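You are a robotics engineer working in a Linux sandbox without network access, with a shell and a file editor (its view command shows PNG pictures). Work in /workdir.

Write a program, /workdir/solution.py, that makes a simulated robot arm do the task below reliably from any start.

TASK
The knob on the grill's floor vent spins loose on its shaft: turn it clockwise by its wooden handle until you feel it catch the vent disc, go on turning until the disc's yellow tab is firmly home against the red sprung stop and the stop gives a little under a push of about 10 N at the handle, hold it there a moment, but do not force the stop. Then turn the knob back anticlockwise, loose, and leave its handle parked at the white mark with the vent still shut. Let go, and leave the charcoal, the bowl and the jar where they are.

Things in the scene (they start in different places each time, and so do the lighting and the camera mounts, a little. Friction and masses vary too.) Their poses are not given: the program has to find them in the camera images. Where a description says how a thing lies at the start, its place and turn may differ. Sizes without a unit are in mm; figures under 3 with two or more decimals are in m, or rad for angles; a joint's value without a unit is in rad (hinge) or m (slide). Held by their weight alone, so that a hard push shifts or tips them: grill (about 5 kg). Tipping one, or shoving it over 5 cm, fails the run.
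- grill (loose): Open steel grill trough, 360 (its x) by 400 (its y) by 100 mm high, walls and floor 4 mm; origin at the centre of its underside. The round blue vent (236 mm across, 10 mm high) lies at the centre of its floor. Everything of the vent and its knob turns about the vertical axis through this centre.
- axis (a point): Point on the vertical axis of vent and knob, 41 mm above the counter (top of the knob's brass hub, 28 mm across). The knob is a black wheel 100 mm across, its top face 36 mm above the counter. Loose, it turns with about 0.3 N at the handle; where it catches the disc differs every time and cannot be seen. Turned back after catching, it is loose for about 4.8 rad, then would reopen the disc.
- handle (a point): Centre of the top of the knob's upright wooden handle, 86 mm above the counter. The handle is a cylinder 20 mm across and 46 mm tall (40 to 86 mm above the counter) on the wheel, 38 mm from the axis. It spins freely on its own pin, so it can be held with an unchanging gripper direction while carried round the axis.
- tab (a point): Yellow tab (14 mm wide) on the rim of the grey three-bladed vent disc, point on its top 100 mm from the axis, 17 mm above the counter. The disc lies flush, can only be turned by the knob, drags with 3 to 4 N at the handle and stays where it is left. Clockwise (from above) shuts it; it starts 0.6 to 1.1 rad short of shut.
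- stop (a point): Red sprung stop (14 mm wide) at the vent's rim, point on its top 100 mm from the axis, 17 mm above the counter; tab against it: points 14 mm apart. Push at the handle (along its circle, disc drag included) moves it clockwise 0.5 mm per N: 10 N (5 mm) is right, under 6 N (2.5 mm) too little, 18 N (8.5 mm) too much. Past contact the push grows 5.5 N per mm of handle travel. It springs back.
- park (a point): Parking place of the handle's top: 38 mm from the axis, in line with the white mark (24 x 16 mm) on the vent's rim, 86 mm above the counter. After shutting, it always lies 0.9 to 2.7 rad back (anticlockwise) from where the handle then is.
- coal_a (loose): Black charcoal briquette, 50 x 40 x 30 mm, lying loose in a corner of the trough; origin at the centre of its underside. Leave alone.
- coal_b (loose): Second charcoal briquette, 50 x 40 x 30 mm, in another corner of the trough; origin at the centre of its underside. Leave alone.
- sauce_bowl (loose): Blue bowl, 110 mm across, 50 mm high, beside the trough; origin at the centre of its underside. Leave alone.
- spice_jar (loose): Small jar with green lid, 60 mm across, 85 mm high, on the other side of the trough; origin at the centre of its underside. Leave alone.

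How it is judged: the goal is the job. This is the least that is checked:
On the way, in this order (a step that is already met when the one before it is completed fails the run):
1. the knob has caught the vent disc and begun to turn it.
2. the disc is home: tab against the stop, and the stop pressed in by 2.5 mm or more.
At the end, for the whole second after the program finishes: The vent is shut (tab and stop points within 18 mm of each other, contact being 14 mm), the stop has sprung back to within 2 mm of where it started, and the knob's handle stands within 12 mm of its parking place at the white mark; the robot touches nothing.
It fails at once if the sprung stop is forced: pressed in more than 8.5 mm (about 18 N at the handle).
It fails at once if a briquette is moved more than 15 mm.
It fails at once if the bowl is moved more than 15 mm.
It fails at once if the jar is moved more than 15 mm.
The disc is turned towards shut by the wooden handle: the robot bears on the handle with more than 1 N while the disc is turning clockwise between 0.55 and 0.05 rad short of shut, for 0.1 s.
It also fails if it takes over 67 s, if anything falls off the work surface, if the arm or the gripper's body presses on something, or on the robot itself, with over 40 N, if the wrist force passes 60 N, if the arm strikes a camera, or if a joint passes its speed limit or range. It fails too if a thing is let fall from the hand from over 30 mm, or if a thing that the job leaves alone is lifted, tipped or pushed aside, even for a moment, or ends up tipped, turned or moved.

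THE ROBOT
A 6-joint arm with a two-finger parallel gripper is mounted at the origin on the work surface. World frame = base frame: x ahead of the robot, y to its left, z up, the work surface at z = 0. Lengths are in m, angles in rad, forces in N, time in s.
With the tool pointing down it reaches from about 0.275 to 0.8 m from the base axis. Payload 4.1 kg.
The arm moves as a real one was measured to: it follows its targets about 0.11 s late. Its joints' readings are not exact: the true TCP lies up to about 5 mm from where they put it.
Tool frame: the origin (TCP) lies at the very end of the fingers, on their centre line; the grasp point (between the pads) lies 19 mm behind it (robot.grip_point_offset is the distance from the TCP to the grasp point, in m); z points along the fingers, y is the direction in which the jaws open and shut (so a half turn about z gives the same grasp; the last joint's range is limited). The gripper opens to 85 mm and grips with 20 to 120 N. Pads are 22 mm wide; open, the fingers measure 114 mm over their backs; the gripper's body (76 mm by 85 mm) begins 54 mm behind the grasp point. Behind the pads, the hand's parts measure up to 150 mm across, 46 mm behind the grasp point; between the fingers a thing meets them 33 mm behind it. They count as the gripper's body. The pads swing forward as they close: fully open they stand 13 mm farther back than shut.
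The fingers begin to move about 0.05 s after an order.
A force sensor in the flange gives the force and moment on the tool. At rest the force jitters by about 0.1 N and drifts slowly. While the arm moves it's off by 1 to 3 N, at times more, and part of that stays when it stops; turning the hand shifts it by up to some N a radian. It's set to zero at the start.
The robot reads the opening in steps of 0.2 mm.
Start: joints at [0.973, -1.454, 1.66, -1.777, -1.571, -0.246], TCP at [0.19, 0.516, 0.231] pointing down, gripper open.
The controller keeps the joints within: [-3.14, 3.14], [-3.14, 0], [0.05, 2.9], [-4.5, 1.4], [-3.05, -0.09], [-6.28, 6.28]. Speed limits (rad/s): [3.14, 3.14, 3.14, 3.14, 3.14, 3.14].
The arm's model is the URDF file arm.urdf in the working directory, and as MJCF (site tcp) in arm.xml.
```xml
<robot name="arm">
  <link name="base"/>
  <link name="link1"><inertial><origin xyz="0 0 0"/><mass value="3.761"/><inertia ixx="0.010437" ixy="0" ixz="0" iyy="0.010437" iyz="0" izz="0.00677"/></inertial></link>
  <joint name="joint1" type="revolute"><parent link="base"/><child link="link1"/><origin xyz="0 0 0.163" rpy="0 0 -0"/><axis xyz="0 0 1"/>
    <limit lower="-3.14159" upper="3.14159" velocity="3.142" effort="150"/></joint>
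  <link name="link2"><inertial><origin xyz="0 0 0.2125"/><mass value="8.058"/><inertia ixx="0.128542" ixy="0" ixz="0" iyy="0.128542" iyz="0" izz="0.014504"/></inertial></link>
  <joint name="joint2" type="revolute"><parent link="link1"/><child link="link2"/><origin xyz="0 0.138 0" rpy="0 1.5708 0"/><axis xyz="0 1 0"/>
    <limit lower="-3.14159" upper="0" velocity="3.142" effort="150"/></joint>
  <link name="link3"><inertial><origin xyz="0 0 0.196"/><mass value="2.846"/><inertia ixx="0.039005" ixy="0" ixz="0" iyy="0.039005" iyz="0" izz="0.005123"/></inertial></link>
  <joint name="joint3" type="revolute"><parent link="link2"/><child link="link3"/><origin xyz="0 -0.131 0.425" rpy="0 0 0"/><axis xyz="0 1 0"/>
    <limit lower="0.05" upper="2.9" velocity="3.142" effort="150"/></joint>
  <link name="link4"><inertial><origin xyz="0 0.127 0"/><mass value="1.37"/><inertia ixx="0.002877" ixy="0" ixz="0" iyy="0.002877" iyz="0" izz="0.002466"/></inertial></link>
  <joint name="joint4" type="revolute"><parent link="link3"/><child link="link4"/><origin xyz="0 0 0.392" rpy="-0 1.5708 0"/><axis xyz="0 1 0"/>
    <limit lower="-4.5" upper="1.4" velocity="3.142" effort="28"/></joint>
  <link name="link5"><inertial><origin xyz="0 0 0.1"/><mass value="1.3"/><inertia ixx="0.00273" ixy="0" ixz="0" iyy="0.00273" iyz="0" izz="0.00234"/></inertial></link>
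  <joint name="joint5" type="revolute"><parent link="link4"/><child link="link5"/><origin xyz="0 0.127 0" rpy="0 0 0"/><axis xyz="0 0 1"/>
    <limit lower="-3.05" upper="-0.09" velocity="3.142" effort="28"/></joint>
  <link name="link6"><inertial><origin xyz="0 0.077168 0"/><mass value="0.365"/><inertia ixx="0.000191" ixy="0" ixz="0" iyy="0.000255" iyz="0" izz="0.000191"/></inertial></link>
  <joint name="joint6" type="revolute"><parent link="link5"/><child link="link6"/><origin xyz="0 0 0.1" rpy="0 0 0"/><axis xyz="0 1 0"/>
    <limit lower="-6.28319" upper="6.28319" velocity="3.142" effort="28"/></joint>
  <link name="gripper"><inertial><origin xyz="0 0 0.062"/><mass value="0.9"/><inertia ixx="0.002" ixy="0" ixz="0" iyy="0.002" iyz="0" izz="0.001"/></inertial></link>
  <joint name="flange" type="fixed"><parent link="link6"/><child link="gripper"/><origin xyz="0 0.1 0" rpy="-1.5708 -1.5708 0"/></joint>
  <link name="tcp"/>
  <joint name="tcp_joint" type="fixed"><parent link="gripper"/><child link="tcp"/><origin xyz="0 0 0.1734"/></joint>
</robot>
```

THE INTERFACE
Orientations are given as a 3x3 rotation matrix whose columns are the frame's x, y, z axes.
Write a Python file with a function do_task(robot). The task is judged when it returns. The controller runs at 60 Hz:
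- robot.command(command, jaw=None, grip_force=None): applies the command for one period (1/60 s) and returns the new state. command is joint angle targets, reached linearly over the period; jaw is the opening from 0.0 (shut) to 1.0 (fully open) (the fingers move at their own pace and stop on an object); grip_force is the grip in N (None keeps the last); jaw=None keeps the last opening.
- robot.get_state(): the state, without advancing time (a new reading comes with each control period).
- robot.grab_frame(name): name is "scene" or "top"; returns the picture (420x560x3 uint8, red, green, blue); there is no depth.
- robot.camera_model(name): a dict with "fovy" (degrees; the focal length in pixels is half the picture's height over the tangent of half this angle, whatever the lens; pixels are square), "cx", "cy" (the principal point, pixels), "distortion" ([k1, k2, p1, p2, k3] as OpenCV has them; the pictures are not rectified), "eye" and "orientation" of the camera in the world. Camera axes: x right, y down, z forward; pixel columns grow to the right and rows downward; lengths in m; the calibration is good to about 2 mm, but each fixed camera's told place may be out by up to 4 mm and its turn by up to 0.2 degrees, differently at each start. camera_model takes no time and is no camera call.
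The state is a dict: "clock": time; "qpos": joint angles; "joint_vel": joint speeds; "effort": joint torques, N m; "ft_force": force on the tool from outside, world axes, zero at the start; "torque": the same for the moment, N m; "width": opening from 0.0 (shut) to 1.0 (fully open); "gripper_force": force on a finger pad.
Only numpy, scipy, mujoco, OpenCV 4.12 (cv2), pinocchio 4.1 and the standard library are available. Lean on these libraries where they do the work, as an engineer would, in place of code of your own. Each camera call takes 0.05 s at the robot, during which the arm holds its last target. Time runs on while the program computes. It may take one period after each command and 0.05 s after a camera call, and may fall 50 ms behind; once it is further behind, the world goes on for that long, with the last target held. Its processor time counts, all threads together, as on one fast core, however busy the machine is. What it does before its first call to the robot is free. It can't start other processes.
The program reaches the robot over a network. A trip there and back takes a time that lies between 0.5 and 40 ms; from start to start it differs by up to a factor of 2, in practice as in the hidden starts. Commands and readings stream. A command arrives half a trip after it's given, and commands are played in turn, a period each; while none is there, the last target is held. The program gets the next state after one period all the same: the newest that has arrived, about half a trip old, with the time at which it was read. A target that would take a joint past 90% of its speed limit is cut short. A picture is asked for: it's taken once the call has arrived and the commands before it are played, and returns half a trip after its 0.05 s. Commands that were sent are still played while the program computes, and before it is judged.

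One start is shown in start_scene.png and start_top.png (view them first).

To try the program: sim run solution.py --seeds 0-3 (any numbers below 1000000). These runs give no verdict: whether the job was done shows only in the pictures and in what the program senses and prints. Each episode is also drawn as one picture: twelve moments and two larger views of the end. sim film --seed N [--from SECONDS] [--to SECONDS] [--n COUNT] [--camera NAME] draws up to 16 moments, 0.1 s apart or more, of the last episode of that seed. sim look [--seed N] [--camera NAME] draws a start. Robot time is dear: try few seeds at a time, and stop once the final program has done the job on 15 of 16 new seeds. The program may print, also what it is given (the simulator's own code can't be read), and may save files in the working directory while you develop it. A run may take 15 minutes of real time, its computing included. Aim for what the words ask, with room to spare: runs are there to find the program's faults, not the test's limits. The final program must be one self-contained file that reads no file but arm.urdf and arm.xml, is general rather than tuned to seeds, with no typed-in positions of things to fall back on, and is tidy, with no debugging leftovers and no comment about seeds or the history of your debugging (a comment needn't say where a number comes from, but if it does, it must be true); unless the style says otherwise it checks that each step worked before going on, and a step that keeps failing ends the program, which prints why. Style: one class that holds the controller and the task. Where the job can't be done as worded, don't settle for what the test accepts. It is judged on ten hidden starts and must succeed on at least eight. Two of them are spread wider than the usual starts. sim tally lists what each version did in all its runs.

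View /workdir/start_scene.png

View /workdir/start_top.png

```bash
cd /workdir; ls -la; cat arm.xml; sim --help; sim run --help; sim look --help; nproc
```

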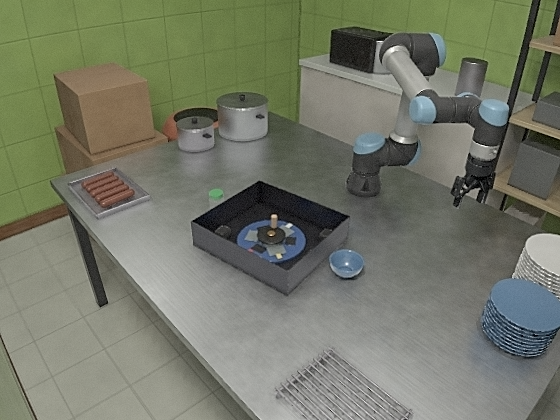

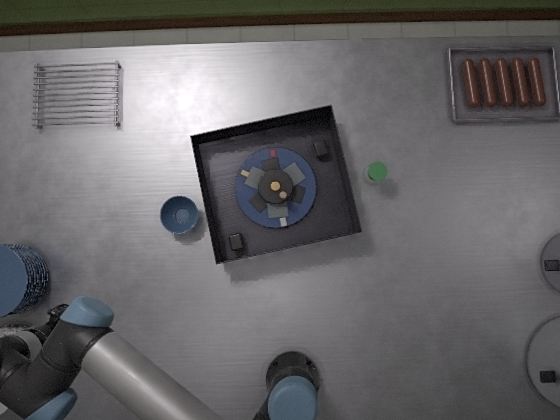

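```text
total 672
drwxr-xr-x  3 agent agent   4096 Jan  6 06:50 .
drwxr-xr-x 23 root  root    4096 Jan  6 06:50 ..
-rw-r--r--  1 agent agent   2853 Jan  1  1970 arm.urdf
-rw-r--r--  1 agent agent   1908 Jan  1  1970 arm.xml
drwxr-xr-x  2 agent agent   4096 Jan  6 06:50 pics
-rw-r--r--  1 agent agent 369910 Jan  1  1970 start_scene.png
-rw-r--r--  1 agent agent 294450 Jan  1  1970 start_top.png
<mujoco model="arm">
  <compiler angle="radian" eulerseq="XYZ"/>
  <worldbody>
    <body name="link1" pos="0 0 0.163" euler="0 0 -0">
      <joint name="joint1" axis="0 0 1" range="-3.14159 3.14159" armature="2.92"/>
      <inertial pos="0 0 0" mass="3.761" fullinertia="0.010437 0.010437 0.00677 0 0 0"/>
      <body name="link2" pos="0 0.138 0" euler="0 1.5708 0">
        <joint name="joint2" axis="0 1 0" range="-3.14159 0" armature="2.92"/>
        <inertial pos="0 0 0.2125" mass="8.058" fullinertia="0.128542 0.128542 0.014504 0 0 0"/>
        <body name="link3" pos="0 -0.131 0.425" euler="0 0 0">
          <joint name="joint3" axis="0 1 0" range="0.05 2.9" armature="2.59"/>
          <inertial pos="0 0 0.196" mass="2.846" fullinertia="0.039005 0.039005 0.005123 0 0 0"/>
          <body name="link4" pos="0 0 0.392" euler="-0 1.5708 0">
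            <joint name="joint4" axis="0 1 0" range="-4.5 1.4" armature="0.302"/>
            <inertial pos="0 0.127 0" mass="1.37" fullinertia="0.002877 0.002877 0.002466 0 0 0"/>
            <body name="link5" pos="0 0.127 0" euler="0 0 0">
              <joint name="joint5" axis="0 0 1" range="-3.05 -0.09" armature="0.297"/>
              <inertial pos="0 0 0.1" mass="1.3" fullinertia="0.00273 0.00273 0.00234 0 0 0"/>
              <body name="link6" pos="0 0 0.1" euler="0 0 0">
                <joint name="joint6" axis="0 1 0" range="-6.28319 6.28319" armature="0.292"/>
                <inertial pos="0 0.077168 0" mass="0.365" fullinertia="0.000191 0.000255 0.000191 0 0 0"/>
                <body name="gripper" pos="0 0.1 0" euler="-1.5708 -1.5708 0">
                  <inertial pos="0 0 0.062" mass="0.9" diaginertia="0.002 0.002 0.001"/>
                  <site name="tcp" pos="0 0 0.1734"/>
                </body>
              </body>
            </body>
          </body>
        </body>
      </body>
    </body>
  </worldbody>
</mujoco>usage: sim [-h] {run,look,film,tally} ...

positional arguments:
  {run,look,film,tally}

options:
  -h, --help            show this help message and exit
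usage: sim run [-h] [--seeds SEEDS] [--film] program

positional arguments:
  program

options:
  -h, --help     show this help message and exit
  --seeds SEEDS
  --film
usage: sim look [-h] [--seed SEED] [--camera CAMERA]

options:
  -h, --help       show this help message and exit
  --seed SEED
  --camera CAMERA
4
```

```bash
cd /workdir; mkdir -p dev data; cat > dev/grab.py <<'E'
import numpy as np, pickle, time
def do_task(robot):
    d={}
    for n in("top","scene"):
        d[n]=[robot.grab_frame(n) for _ in range(4)]
        d[n+"_m"]=robot.camera_model(n)
        print(n,d[n+"_m"])
    print(robot.get_state(), robot.grip_point_offset, [a for a in dir(robot) if a[0]!='_'])
    tag="%.5f"%d["top_m"]["eye"][0]
    pickle.dump(d,open("data/g_%s.pkl"%tag,"wb"))
    print(tag)
E
sim run dev/grab.py --seeds 0-3; ls data pics; sim look --seed 5; sim look --seed 5 --camera top
```

```text
seed 0: ran (1.98 s)
  peaks (forces smoothed over 0.04 s; joint_speed as a share of its limit): {'wrist_N': 0.02, 'joint_speed': 0.0}
  printed:
    top {'fovy': 52.9868250885443, 'cx': 284.317782258756, 'cy': 204.5566845096763, 'distortion': array([-0.03594946,  0.        ,  0.        ,  0.        ,  0.        ]), 'eye': array([0.36400037, 0.01625473, 1.22539569]), 'orientation': array([[ 1.24649985e-02, -9.92806338e-01,  1.19080642e-01],
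           [-9.99922308e-01, -1.23703984e-02,  1.53358405e-03],
           [-4.94769833e-05, -1.19090507e-01, -9.92883401e-01]])}
    scene {'fovy': 51.76387075750678, 'cx': 277.09847478748566, 'cy': 216.1976814582847, 'distortion': array([-0.12528846,  0.        ,  0.        ,  0.        ,  0.        ]), 'eye': array([1.34627865, 0.9296915 , 0.92265915]), 'orientation': array([[-0.7348286 ,  0.3788567 , -0.56257846],
           [ 0.67822509,  0.41794528, -0.60442739],
           [ 0.00613565, -0.82570536, -0.56406826]])}
    {'clock': 0.6667, 'qpos': array([ 0.9729  , -1.4535  ,  1.66002 , -1.777296, -1.570812, -0.246072]), 'joint_vel': array([ 3.24588542e-04,  2.65026537e-04,  7.21773634e-05, -2.71880719e-04,
            5.02530757e-04,  1.23596063e-04]), 'effort': array([-7.09392411e-03, -2.81772775e+01, -2.26425586e+01, -2.51270646e+00,
           -2.41627155e-03,  1.29304715e-02]), 'ft_force': array([-0.19801861,  0.19913284,  0.11011559]), 'torque': array([-0.00610045, -0.00271596,  0.00416941]), 'gripper_force': 0.0, 'width': 1.0003981264637} 0.0187 ['Unreachable', 'camera_model', 'command', 'get_state', 'grab_frame', 'grip_point_offset']
    0.36400
seed 1: ran (1.89 s)
  peaks (forces smoothed over 0.04 s; joint_speed as a share of its limit): {'wrist_N': 0.02, 'joint_speed': 0.0}
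  printed:
    top {'fovy': 52.9868250885443, 'cx': 284.317782258756, 'cy': 204.5566845096763, 'distortion': array([-0.03594946,  0.        ,  0.        ,  0.        ,  0.        ]), 'eye': array([0.36583348, 0.03617574, 1.2088714 ]), 'orientation': array([[ 0.01416582, -0.99232389,  0.12285206],
           [-0.99953127, -0.01738818, -0.02519713],
           [ 0.02713989, -0.12243754, -0.99210507]])}
    scene {'fovy': 51.76387075750678, 'cx': 277.09847478748566, 'cy': 216.1976814582847, 'distortion': array([-0.12528846,  0.        ,  0.        ,  0.        ,  0.        ]), 'eye': array([1.32956426, 0.94985537, 0.92501262]), 'orientation': array([[-0.74763252,  0.39098957, -0.53681726],
           [ 0.66385617,  0.41752804, -0.62045574],
           [-0.01845546, -0.82024234, -0.57171838]])}
    {'clock': 0.5833, 'qpos': array([ 0.972876, -1.453476,  1.66002 , -1.777296, -1.570776, -0.246108]), 'joint_vel': array([-6.87709533e-04, -4.71792079e-04,  4.67348073e-04,  6.05054872e-04,
           -4.21137825e-04, -6.34527961e-05]), 'effort': array([ 3.18298883e-04, -2.81535284e+01, -2.26580906e+01, -2.51369517e+00,
            9.67793669e-05,  2.66097496e-03]), 'ft_force': array([-0.08003653,  0.00205214, -0.07961271]), 'torque': array([-3.51935937e-03, -1.94254771e-03,  1.36197629e-05]), 'gripper_force': 0.0, 'width': 1.0003981264637} 0.0187 ['Unreachable', 'camera_model', 'command', 'get_state', 'grab_frame', 'grip_point_offset']
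    0.36583
seed 2: ran (1.88 s)
  peaks (forces smoothed over 0.04 s; joint_speed as a share of its limit): {'wrist_N': 0.02, 'joint_speed': 0.0}
  printed:
    top {'fovy': 52.9868250885443, 'cx': 284.317782258756, 'cy': 204.5566845096763, 'distortion': array([-0.03594946,  0.        ,  0.        ,  0.        ,  0.        ]), 'eye': array([0.36189913, 0.00847353, 1.20788302]), 'orientation': array([[ 2.65962308e-03, -9.93304579e-01,  1.15494332e-01],
           [-9.99539909e-01,  8.48972178e-04,  3.03191274e-02],
           [-3.02141795e-02, -1.15521832e-01, -9.92845310e-01]])}
    scene {'fovy': 51.76387075750678, 'cx': 277.09847478748566, 'cy': 216.1976814582847, 'distortion': array([-0.12528846,  0.        ,  0.        ,  0.        ,  0.        ]), 'eye': array([1.31944064, 0.95431807, 0.91916809]), 'orientation': array([[-0.75721023,  0.35508246, -0.54822359],
           [ 0.65298863,  0.4313712 , -0.62251485],
           [ 0.01544377, -0.82935839, -0.5585035 ]])}
    {'clock': 0.575, 'qpos': array([ 0.972924, -1.4535  ,  1.659972, -1.77732 , -1.5708  , -0.246108]), 'joint_vel': array([-0.00075175,  0.00015184, -0.00031764,  0.00036479, -0.00094499,
           -0.00016832]), 'effort': array([-1.10594356e-02, -2.81825129e+01, -2.26612825e+01, -2.52468006e+00,
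            2.90071814e-03, -4.48420707e-03]), 'ft_force': array([-0.10580648,  0.20771175,  0.19251589]), 'torque': array([ 0.00380316,  0.00081872, -0.00088907]), 'gripper_force': 0.0, 'width': 1.0003981264637} 0.0187 ['Unreachable', 'camera_model', 'command', 'get_state', 'grab_frame', 'grip_point_offset']
    0.36190
seed 3: ran (1.89 s)
  peaks (forces smoothed over 0.04 s; joint_speed as a share of its limit): {'wrist_N': 0.02, 'joint_speed': 0.0}
  printed:
    top {'fovy': 52.9868250885443, 'cx': 284.317782258756, 'cy': 204.5566845096763, 'distortion': array([-0.03594946,  0.        ,  0.        ,  0.        ,  0.        ]), 'eye': array([0.39153519, 0.00353726, 1.24024645]), 'orientation': array([[ 0.01391051, -0.99685075,  0.07807097],
           [-0.99986775, -0.01320969,  0.00948599],
           [-0.00842483, -0.0781926 , -0.99690267]])}
    scene {'fovy': 51.76387075750678, 'cx': 277.09847478748566, 'cy': 216.1976814582847, 'distortion': array([-0.12528846,  0.        ,  0.        ,  0.        ,  0.        ]), 'eye': array([1.33596849, 0.9544424 , 0.91861892]), 'orientation': array([[-0.75334434,  0.36152461, -0.54933802],
           [ 0.65761653,  0.40959258, -0.63227716],
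           [-0.00357898, -0.83757619, -0.54630882]])}
    {'clock': 0.5833, 'qpos': array([ 0.972912, -1.4535  ,  1.659984, -1.777284, -1.570812, -0.246084]), 'joint_vel': array([-7.37762656e-04,  3.44511699e-05,  1.82422854e-04,  1.90261577e-04,
           -2.95414897e-04, -3.07904511e-04]), 'effort': array([-6.90898659e-03, -2.81673484e+01, -2.26424864e+01, -2.50655104e+00,
           -7.43300568e-03,  1.42063979e-02]), 'ft_force': array([-0.36451027, -0.18274867,  0.07183566]), 'torque': array([ 0.00413101, -0.00450704,  0.00358006]), 'gripper_force': 0.0, 'width': 1.0003981264637} 0.0187 ['Unreachable', 'camera_model', 'command', 'get_state', 'grab_frame', 'grip_point_offset']
    0.39154
4 run
data:
g_0.36190.pkl
g_0.36400.pkl
g_0.36583.pkl
g_0.39154.pkl

pics:
picture: /workdir/pics/look_1.png
picture: /workdir/pics/look_2.png
```

```bash
cd /workdir; cat > dev/view.py <<'E'
import pickle,glob,cv2,numpy as np
rows=[]
for f in sorted(glob.glob('data/g_*.pkl')):
    d=pickle.load(open(f,'rb'))
    r=[]
    for n in('top','scene'):
        im=np.mean(d[n],0).astype(np.uint8)
        h=cv2.cvtColor(im,cv2.COLOR_RGB2HSV)
        m=((h[...,0]>100)&(h[...,0]<125)&(h[...,1]>90)).astype(np.uint8)
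        m[:,:150]=0;m[:,420:]=0;m[320:]=0;m[:100]=0
        if n=='scene': m[:190]=0
        m=cv2.morphologyEx(m,cv2.MORPH_CLOSE,np.ones((9,9)))
        k,l,s,c=cv2.connectedComponentsWithStats(m);i=1+np.argmax(s[1:,4]);x,y=c[i].astype(int)
        r.append(cv2.resize(im[y-55:y+55,x-55:x+55],None,fx=4.5,fy=4.5,interpolation=cv2.INTER_CUBIC))
    rows.append(np.vstack(r))
cv2.imwrite('pics/v.png',np.hstack(rows)[...,::-1])
E
python3 dev/view.py
```

View /workdir/pics/v.png

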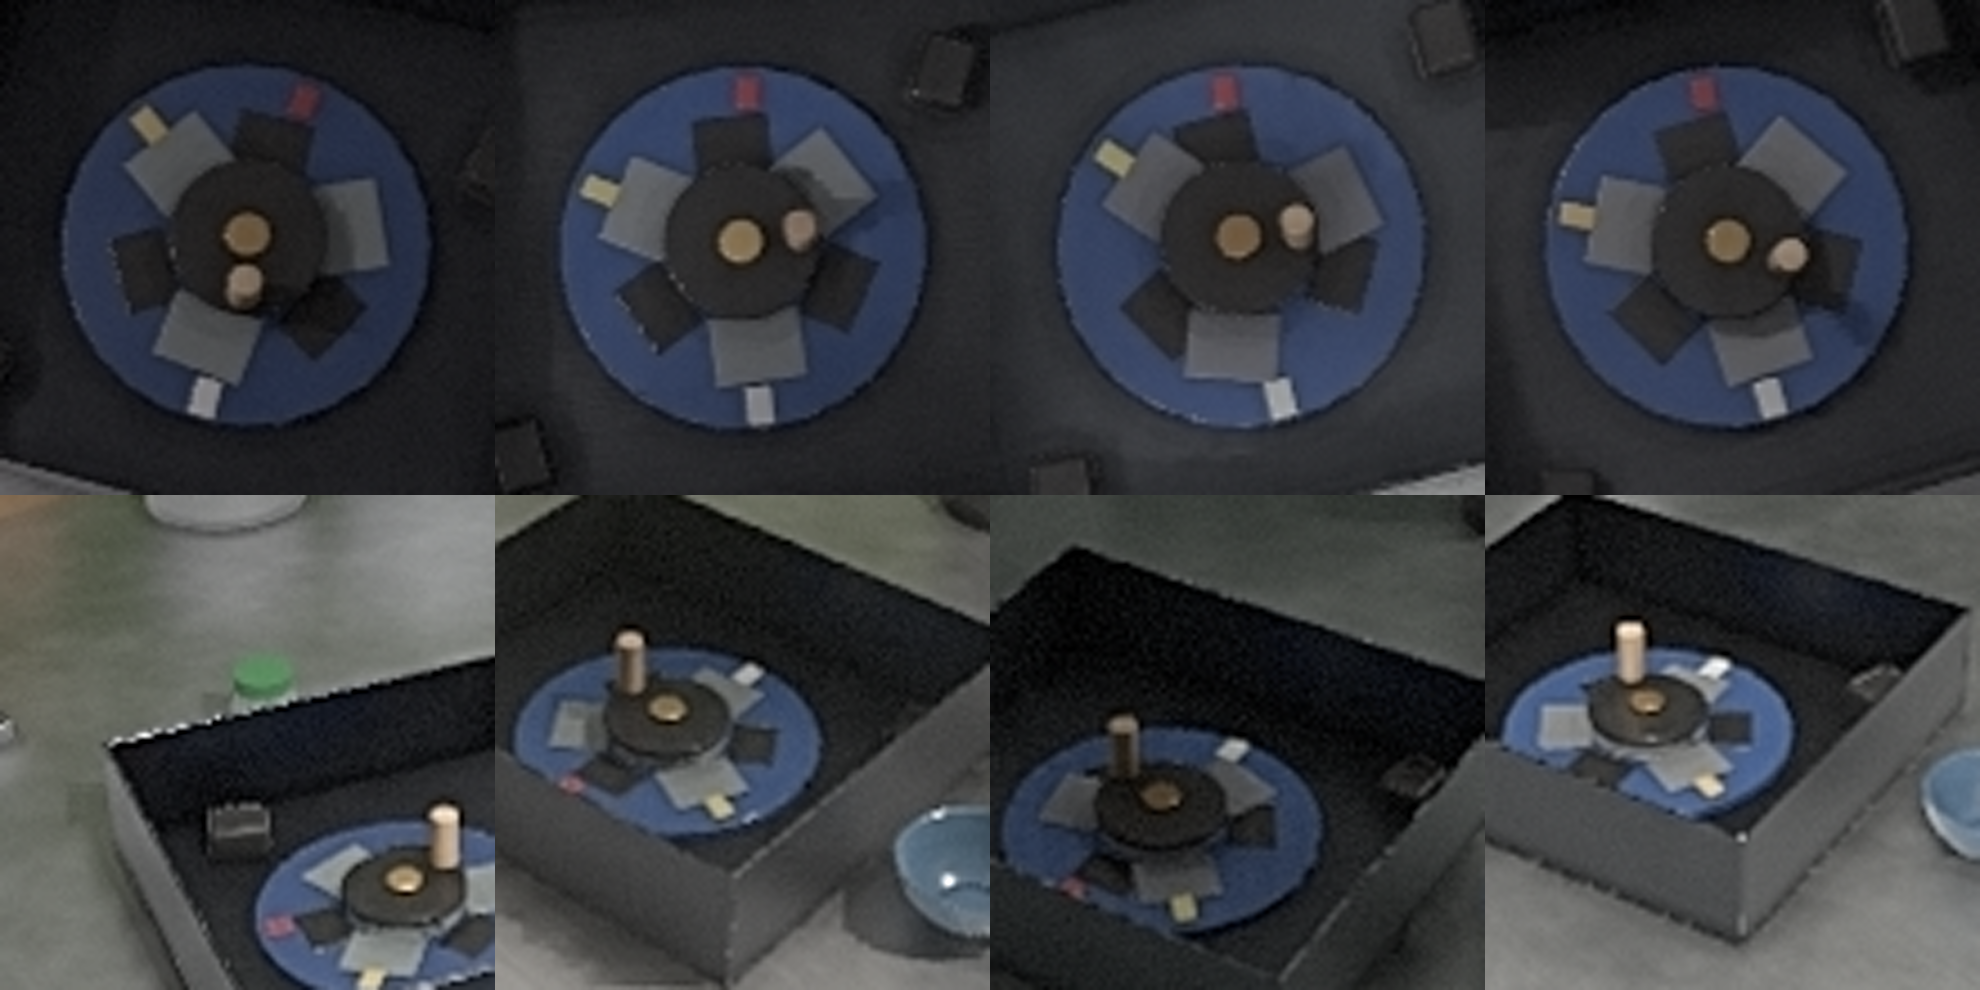

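```bash
cd /workdir; cat > solution.py <<'E'
"""Shut the grill's floor vent by its loose knob, then park the knob's handle at the white mark."""
from collections import namedtuple

import cv2
import mujoco
import numpy as np
from scipy.ndimage import gaussian_filter1d
from scipy.optimize import least_squares
from scipy.spatial.transform import Rotation
from scipy.special import expit

DT = 1 / 60
JAW_SPAN = 0.085

# The vent's dimensions.
VENT_RADIUS, VENT_Z = 0.118, 0.010
WHEEL_RADIUS = 0.050
HUB_RADIUS, HUB_Z = 0.014, 0.041
HANDLE_RADIUS, HANDLE_FOOT_Z, HANDLE_TOP_Z = 0.010, 0.040, 0.086
CRANK = 0.038
MARK_RADIUS, MARK_Z = 0.100, 0.017
CONTACT_ANGLE = 0.014 / MARK_RADIUS

GRIP_Z, HOVER_Z = 0.052, 0.150

# The axis as (x, y), and the bearings of the parts about it, anticlockwise from the world's x.
View = namedtuple("View", "axis handle tab stop park")


class StepFailed(Exception):
    """A step of the task did not work."""


def wrap(angle):
    return (angle + np.pi) % (2 * np.pi) - np.pi


def outward(angle):
    return np.array([np.cos(angle), np.sin(angle)])


def clockwise(angle):
    return np.array([np.sin(angle), -np.cos(angle)])


class VentCloser:
    def __init__(self, robot):
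        self.robot = robot
        self.model = mujoco.MjModel.from_xml_path("arm.xml")
        self.data = mujoco.MjData(self.model)
        cv2.setNumThreads(1)
        self.camera = robot.camera_model("top")
        self.state = robot.get_state()
        self.joints = np.array(self.state["qpos"])
        self.position, rotation = self.forward(self.joints)
        self.yaw = np.arctan2(rotation[1, 1], rotation[0, 1])
        self.home = self.position.copy()

    # ---- Seeing ----

    def sample(self, picture, x, y, z):
        """The picture's colours at world points (x, y, z); x and y are 2-D arrays."""
        cam = self.camera
        focal = picture.shape[0] / 2 / np.tan(np.radians(cam["fovy"]) / 2)
        matrix = np.array([[focal, 0, cam["cx"]], [0, focal, cam["cy"]], [0, 0, 1]])
        points = np.stack([x, y, np.full_like(x, z)], -1).reshape(-1, 3)
        local = (points - cam["eye"]) @ np.asarray(cam["orientation"])
        pixels = cv2.projectPoints(local, np.zeros(3), np.zeros(3), matrix,
                                   np.asarray(cam["distortion"], float))[0]
        return cv2.remap(picture, pixels.reshape(*x.shape, 2).astype(np.float32), None,
                         cv2.INTER_LINEAR)

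    def find_vent(self, picture):
        """Rough centre of the vent: a blue ring of the right size within the arm's reach."""
        cell = 0.004
        x, y = np.meshgrid(np.arange(0.1, 1.0, cell), np.arange(-0.65, 0.65, cell))
        rgb = self.sample(picture, x, y, VENT_Z)
        blueness = np.clip((rgb[..., 2] - rgb[..., 0]) / (rgb.sum(-1) + 30), 0, 0.25)
        half = int((VENT_RADIUS + 0.025) / cell)
        radius = cell * np.hypot(*np.mgrid[-half:half + 1, -half:half + 1])
        ring = (radius < VENT_RADIUS) * np.interp(radius, [WHEEL_RADIUS, 0.085, 0.095], [0, 0.4, 1])
        match = cv2.matchTemplate(blueness, ring.astype(np.float32), cv2.TM_CCOEFF_NORMED)
        _, score, _, (column, row) = cv2.minMaxLoc(match)
        if score < 0.6:
            raise StepFailed("the vent is not in sight")
        return np.array([x[0, column + half], y[row + half, 0]])

    def find_knob(self, picture, centre):
        """Axis and handle bearing, by fitting the hub and the handle to the warm-coloured pixels."""
        span = np.arange(-0.068, 0.068, 0.002)
        x, y = np.meshgrid(centre[0] + span, centre[1] + span)
        rgb = self.sample(picture, x, y, HUB_Z)
        warmth = np.clip(rgb[..., 0] - rgb[..., 2], 0, None).ravel()
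        cells = np.stack([x.ravel(), y.ravel()], -1)
        eye = np.asarray(self.camera["eye"])

        def disc(point, z, radius):
            scale = (eye[2] - HUB_Z) / (eye[2] - z)
            seen = eye[:2] + (point - eye[:2]) * scale
            return expit((radius * scale - np.linalg.norm(cells - seen, axis=1)) / 0.0012)

        def misfit(pose):
            handle = pose[:2] + CRANK * outward(pose[2])
            slices = [disc(handle, z, HANDLE_RADIUS)
                      for z in np.linspace(HANDLE_TOP_Z, HANDLE_FOOT_Z, 4)]
            parts = np.stack([disc(pose[:2], HUB_Z, HUB_RADIUS), slices[0],
                              np.max(slices, 0) - slices[0], np.ones(len(cells))], 1)
            return parts @ np.linalg.solve(parts.T @ parts + 1e-6 * np.eye(4), parts.T @ warmth) - warmth

        bearing = max(np.arange(-np.pi, np.pi, 0.15),
                      key=lambda a: warmth @ disc(centre + CRANK * outward(a), HANDLE_TOP_Z, HANDLE_RADIUS))
        fit = least_squares(misfit, [*centre, bearing], x_scale=[0.001, 0.001, 0.03], max_nfev=15)
        if np.var(fit.fun) > 0.3 * np.var(warmth) or np.linalg.norm(fit.x[:2] - centre) > 0.01:
            raise StepFailed("the knob's hub and handle cannot be made out")
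        return fit.x[:2], fit.x[2]

    def find_marks(self, picture, axis):
        """Bearings of the yellow tab, the red stop and the white mark on the vent's rim."""
        step = np.radians(0.5)
        angles = np.arange(0, 2 * np.pi, step)
        radii = MARK_RADIUS + np.linspace(-0.002, 0.008, 6)[:, None]
        rim = self.sample(picture, axis[0] + radii * np.cos(angles), axis[1] + radii * np.sin(angles), MARK_Z)
        red, green, blue = (rim.mean(0) - np.median(rim.mean(0), 0)).T

        def peak(profile, name):
            smooth = gaussian_filter1d(profile, 0.04 / step, mode="wrap")
            best = np.argmax(smooth)
            if smooth[best] < 12:
                raise StepFailed(f"the {name} cannot be made out")
            apart = wrap(angles - angles[best])
            weight = np.clip(profile - smooth[best] / 2, 0, None) * (np.abs(apart) < 0.15)
            return wrap(angles[best] + np.average(apart, weights=weight))

        stop = peak(red - 1.3 * np.abs(green), "red stop")
        tab = peak(green - blue - np.clip(red - 1.5 * green, 0, None), "yellow tab")
        park = peak(np.minimum(green, red) * (np.abs(wrap(angles - tab)) > 0.2), "white mark")
        return tab, stop, park

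    def interpret(self, picture):
        axis, handle = self.find_knob(picture, self.find_vent(picture))
        return View(axis, handle, *self.find_marks(picture, axis))

    def forward(self, joints):
        self.data.qpos[:] = joints
        mujoco.mj_kinematics(self.model, self.data)
        return self.data.site_xpos[0].copy(), self.data.site_xmat[0].reshape(3, 3).copy()
E
cat > dev/tp.py <<'E'
import sys,pickle,glob,time;sys.path.insert(0,'.')
from solution import *
T=[]
for f in sorted(glob.glob('data/g_*.pkl')):
    d=pickle.load(open(f,'rb'));v=VentCloser.__new__(VentCloser);v.camera=d['top_m']
    for im in d['top'][:2]+[np.mean(d['top'],0)]:
        t=time.time();im=im.astype(np.float32);w=v.interpret(im);print(f,w.axis.round(4),np.round(w[1:],3),round(wrap(w.tab-w.stop)-.14,3),round(wrap(w.park-w.stop),3),round(time.time()-t,2))
    s=np.arange(.13,-.13,-.0006);y,x=np.meshgrid(w.axis[1]+s,w.axis[0]+s)
    P=lambda p:tuple(int(round((.13-k)/.0006)) for k in (p-w.axis)[::-1])
    a=v.sample(im,x,y,.017).astype(np.uint8);b=v.sample(im,x,y,.086).astype(np.uint8)
    for k in w[2:]:cv2.circle(a,P(w.axis+.1*outward(k)),3,(0,255,0),-1)
    cv2.circle(a,P(w.axis),int(.118/.0006),(0,255,0))
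    cv2.circle(b,P(w.axis+CRANK*outward(w.handle)),17,(0,255,0))
    T.append(np.vstack([a,b]))
cv2.imwrite('pics/v.png',np.hstack(T)[...,::-1])
E
python3 dev/tp.py; python3 -c "
import cv2;print(cv2.imread('pics/look_2.png').shape)
import matplotlib"
```

View /workdir/pics/v.png

```text
data/g_0.36190.pkl [ 0.6165 -0.0544] [ 3.043  0.67  -0.392  2.885] 0.922 -3.007 0.41
data/g_0.36190.pkl [ 0.6166 -0.0543] [ 3.049  0.67  -0.391  2.887] 0.921 -3.006 0.29
data/g_0.36190.pkl [ 0.6166 -0.0543] [ 3.046  0.67  -0.391  2.886] 0.921 -3.006 0.18
data/g_0.36400.pkl [0.5122 0.0644] [-1.445  1.206 -0.012 -3.016] 1.078 -3.004 0.12
data/g_0.36400.pkl [0.5122 0.0645] [-1.445  1.206 -0.012 -3.016] 1.078 -3.004 0.12
data/g_0.36400.pkl [0.5122 0.0644] [-1.444  1.206 -0.012 -3.016] 1.078 -3.004 0.12
data/g_0.36583.pkl [0.5833 0.122 ] [-1.518  0.989  0.135 -2.868] 0.714 -3.003 0.12
data/g_0.36583.pkl [0.5833 0.122 ] [-1.522  0.989  0.134 -2.868] 0.716 -3.002 0.11
data/g_0.36583.pkl [0.5833 0.122 ] [-1.52   0.989  0.134 -2.868] 0.716 -3.002 0.12
data/g_0.39154.pkl [ 0.5194 -0.0706] [-1.898  1.385  0.155 -2.85 ] 1.09 -3.004 0.12
data/g_0.39154.pkl [ 0.5194 -0.0706] [-1.894  1.386  0.153 -2.85 ] 1.093 -3.003 0.12
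data/g_0.39154.pkl [ 0.5194 -0.0706] [-1.896  1.386  0.156 -2.85 ] 1.09 -3.005 0.12
(420, 560, 3)
Traceback (most recent call last):
  File "<string>", line 3, in <module>
    import matplotlib
ModuleNotFoundError: No module named 'matplotlib'
```

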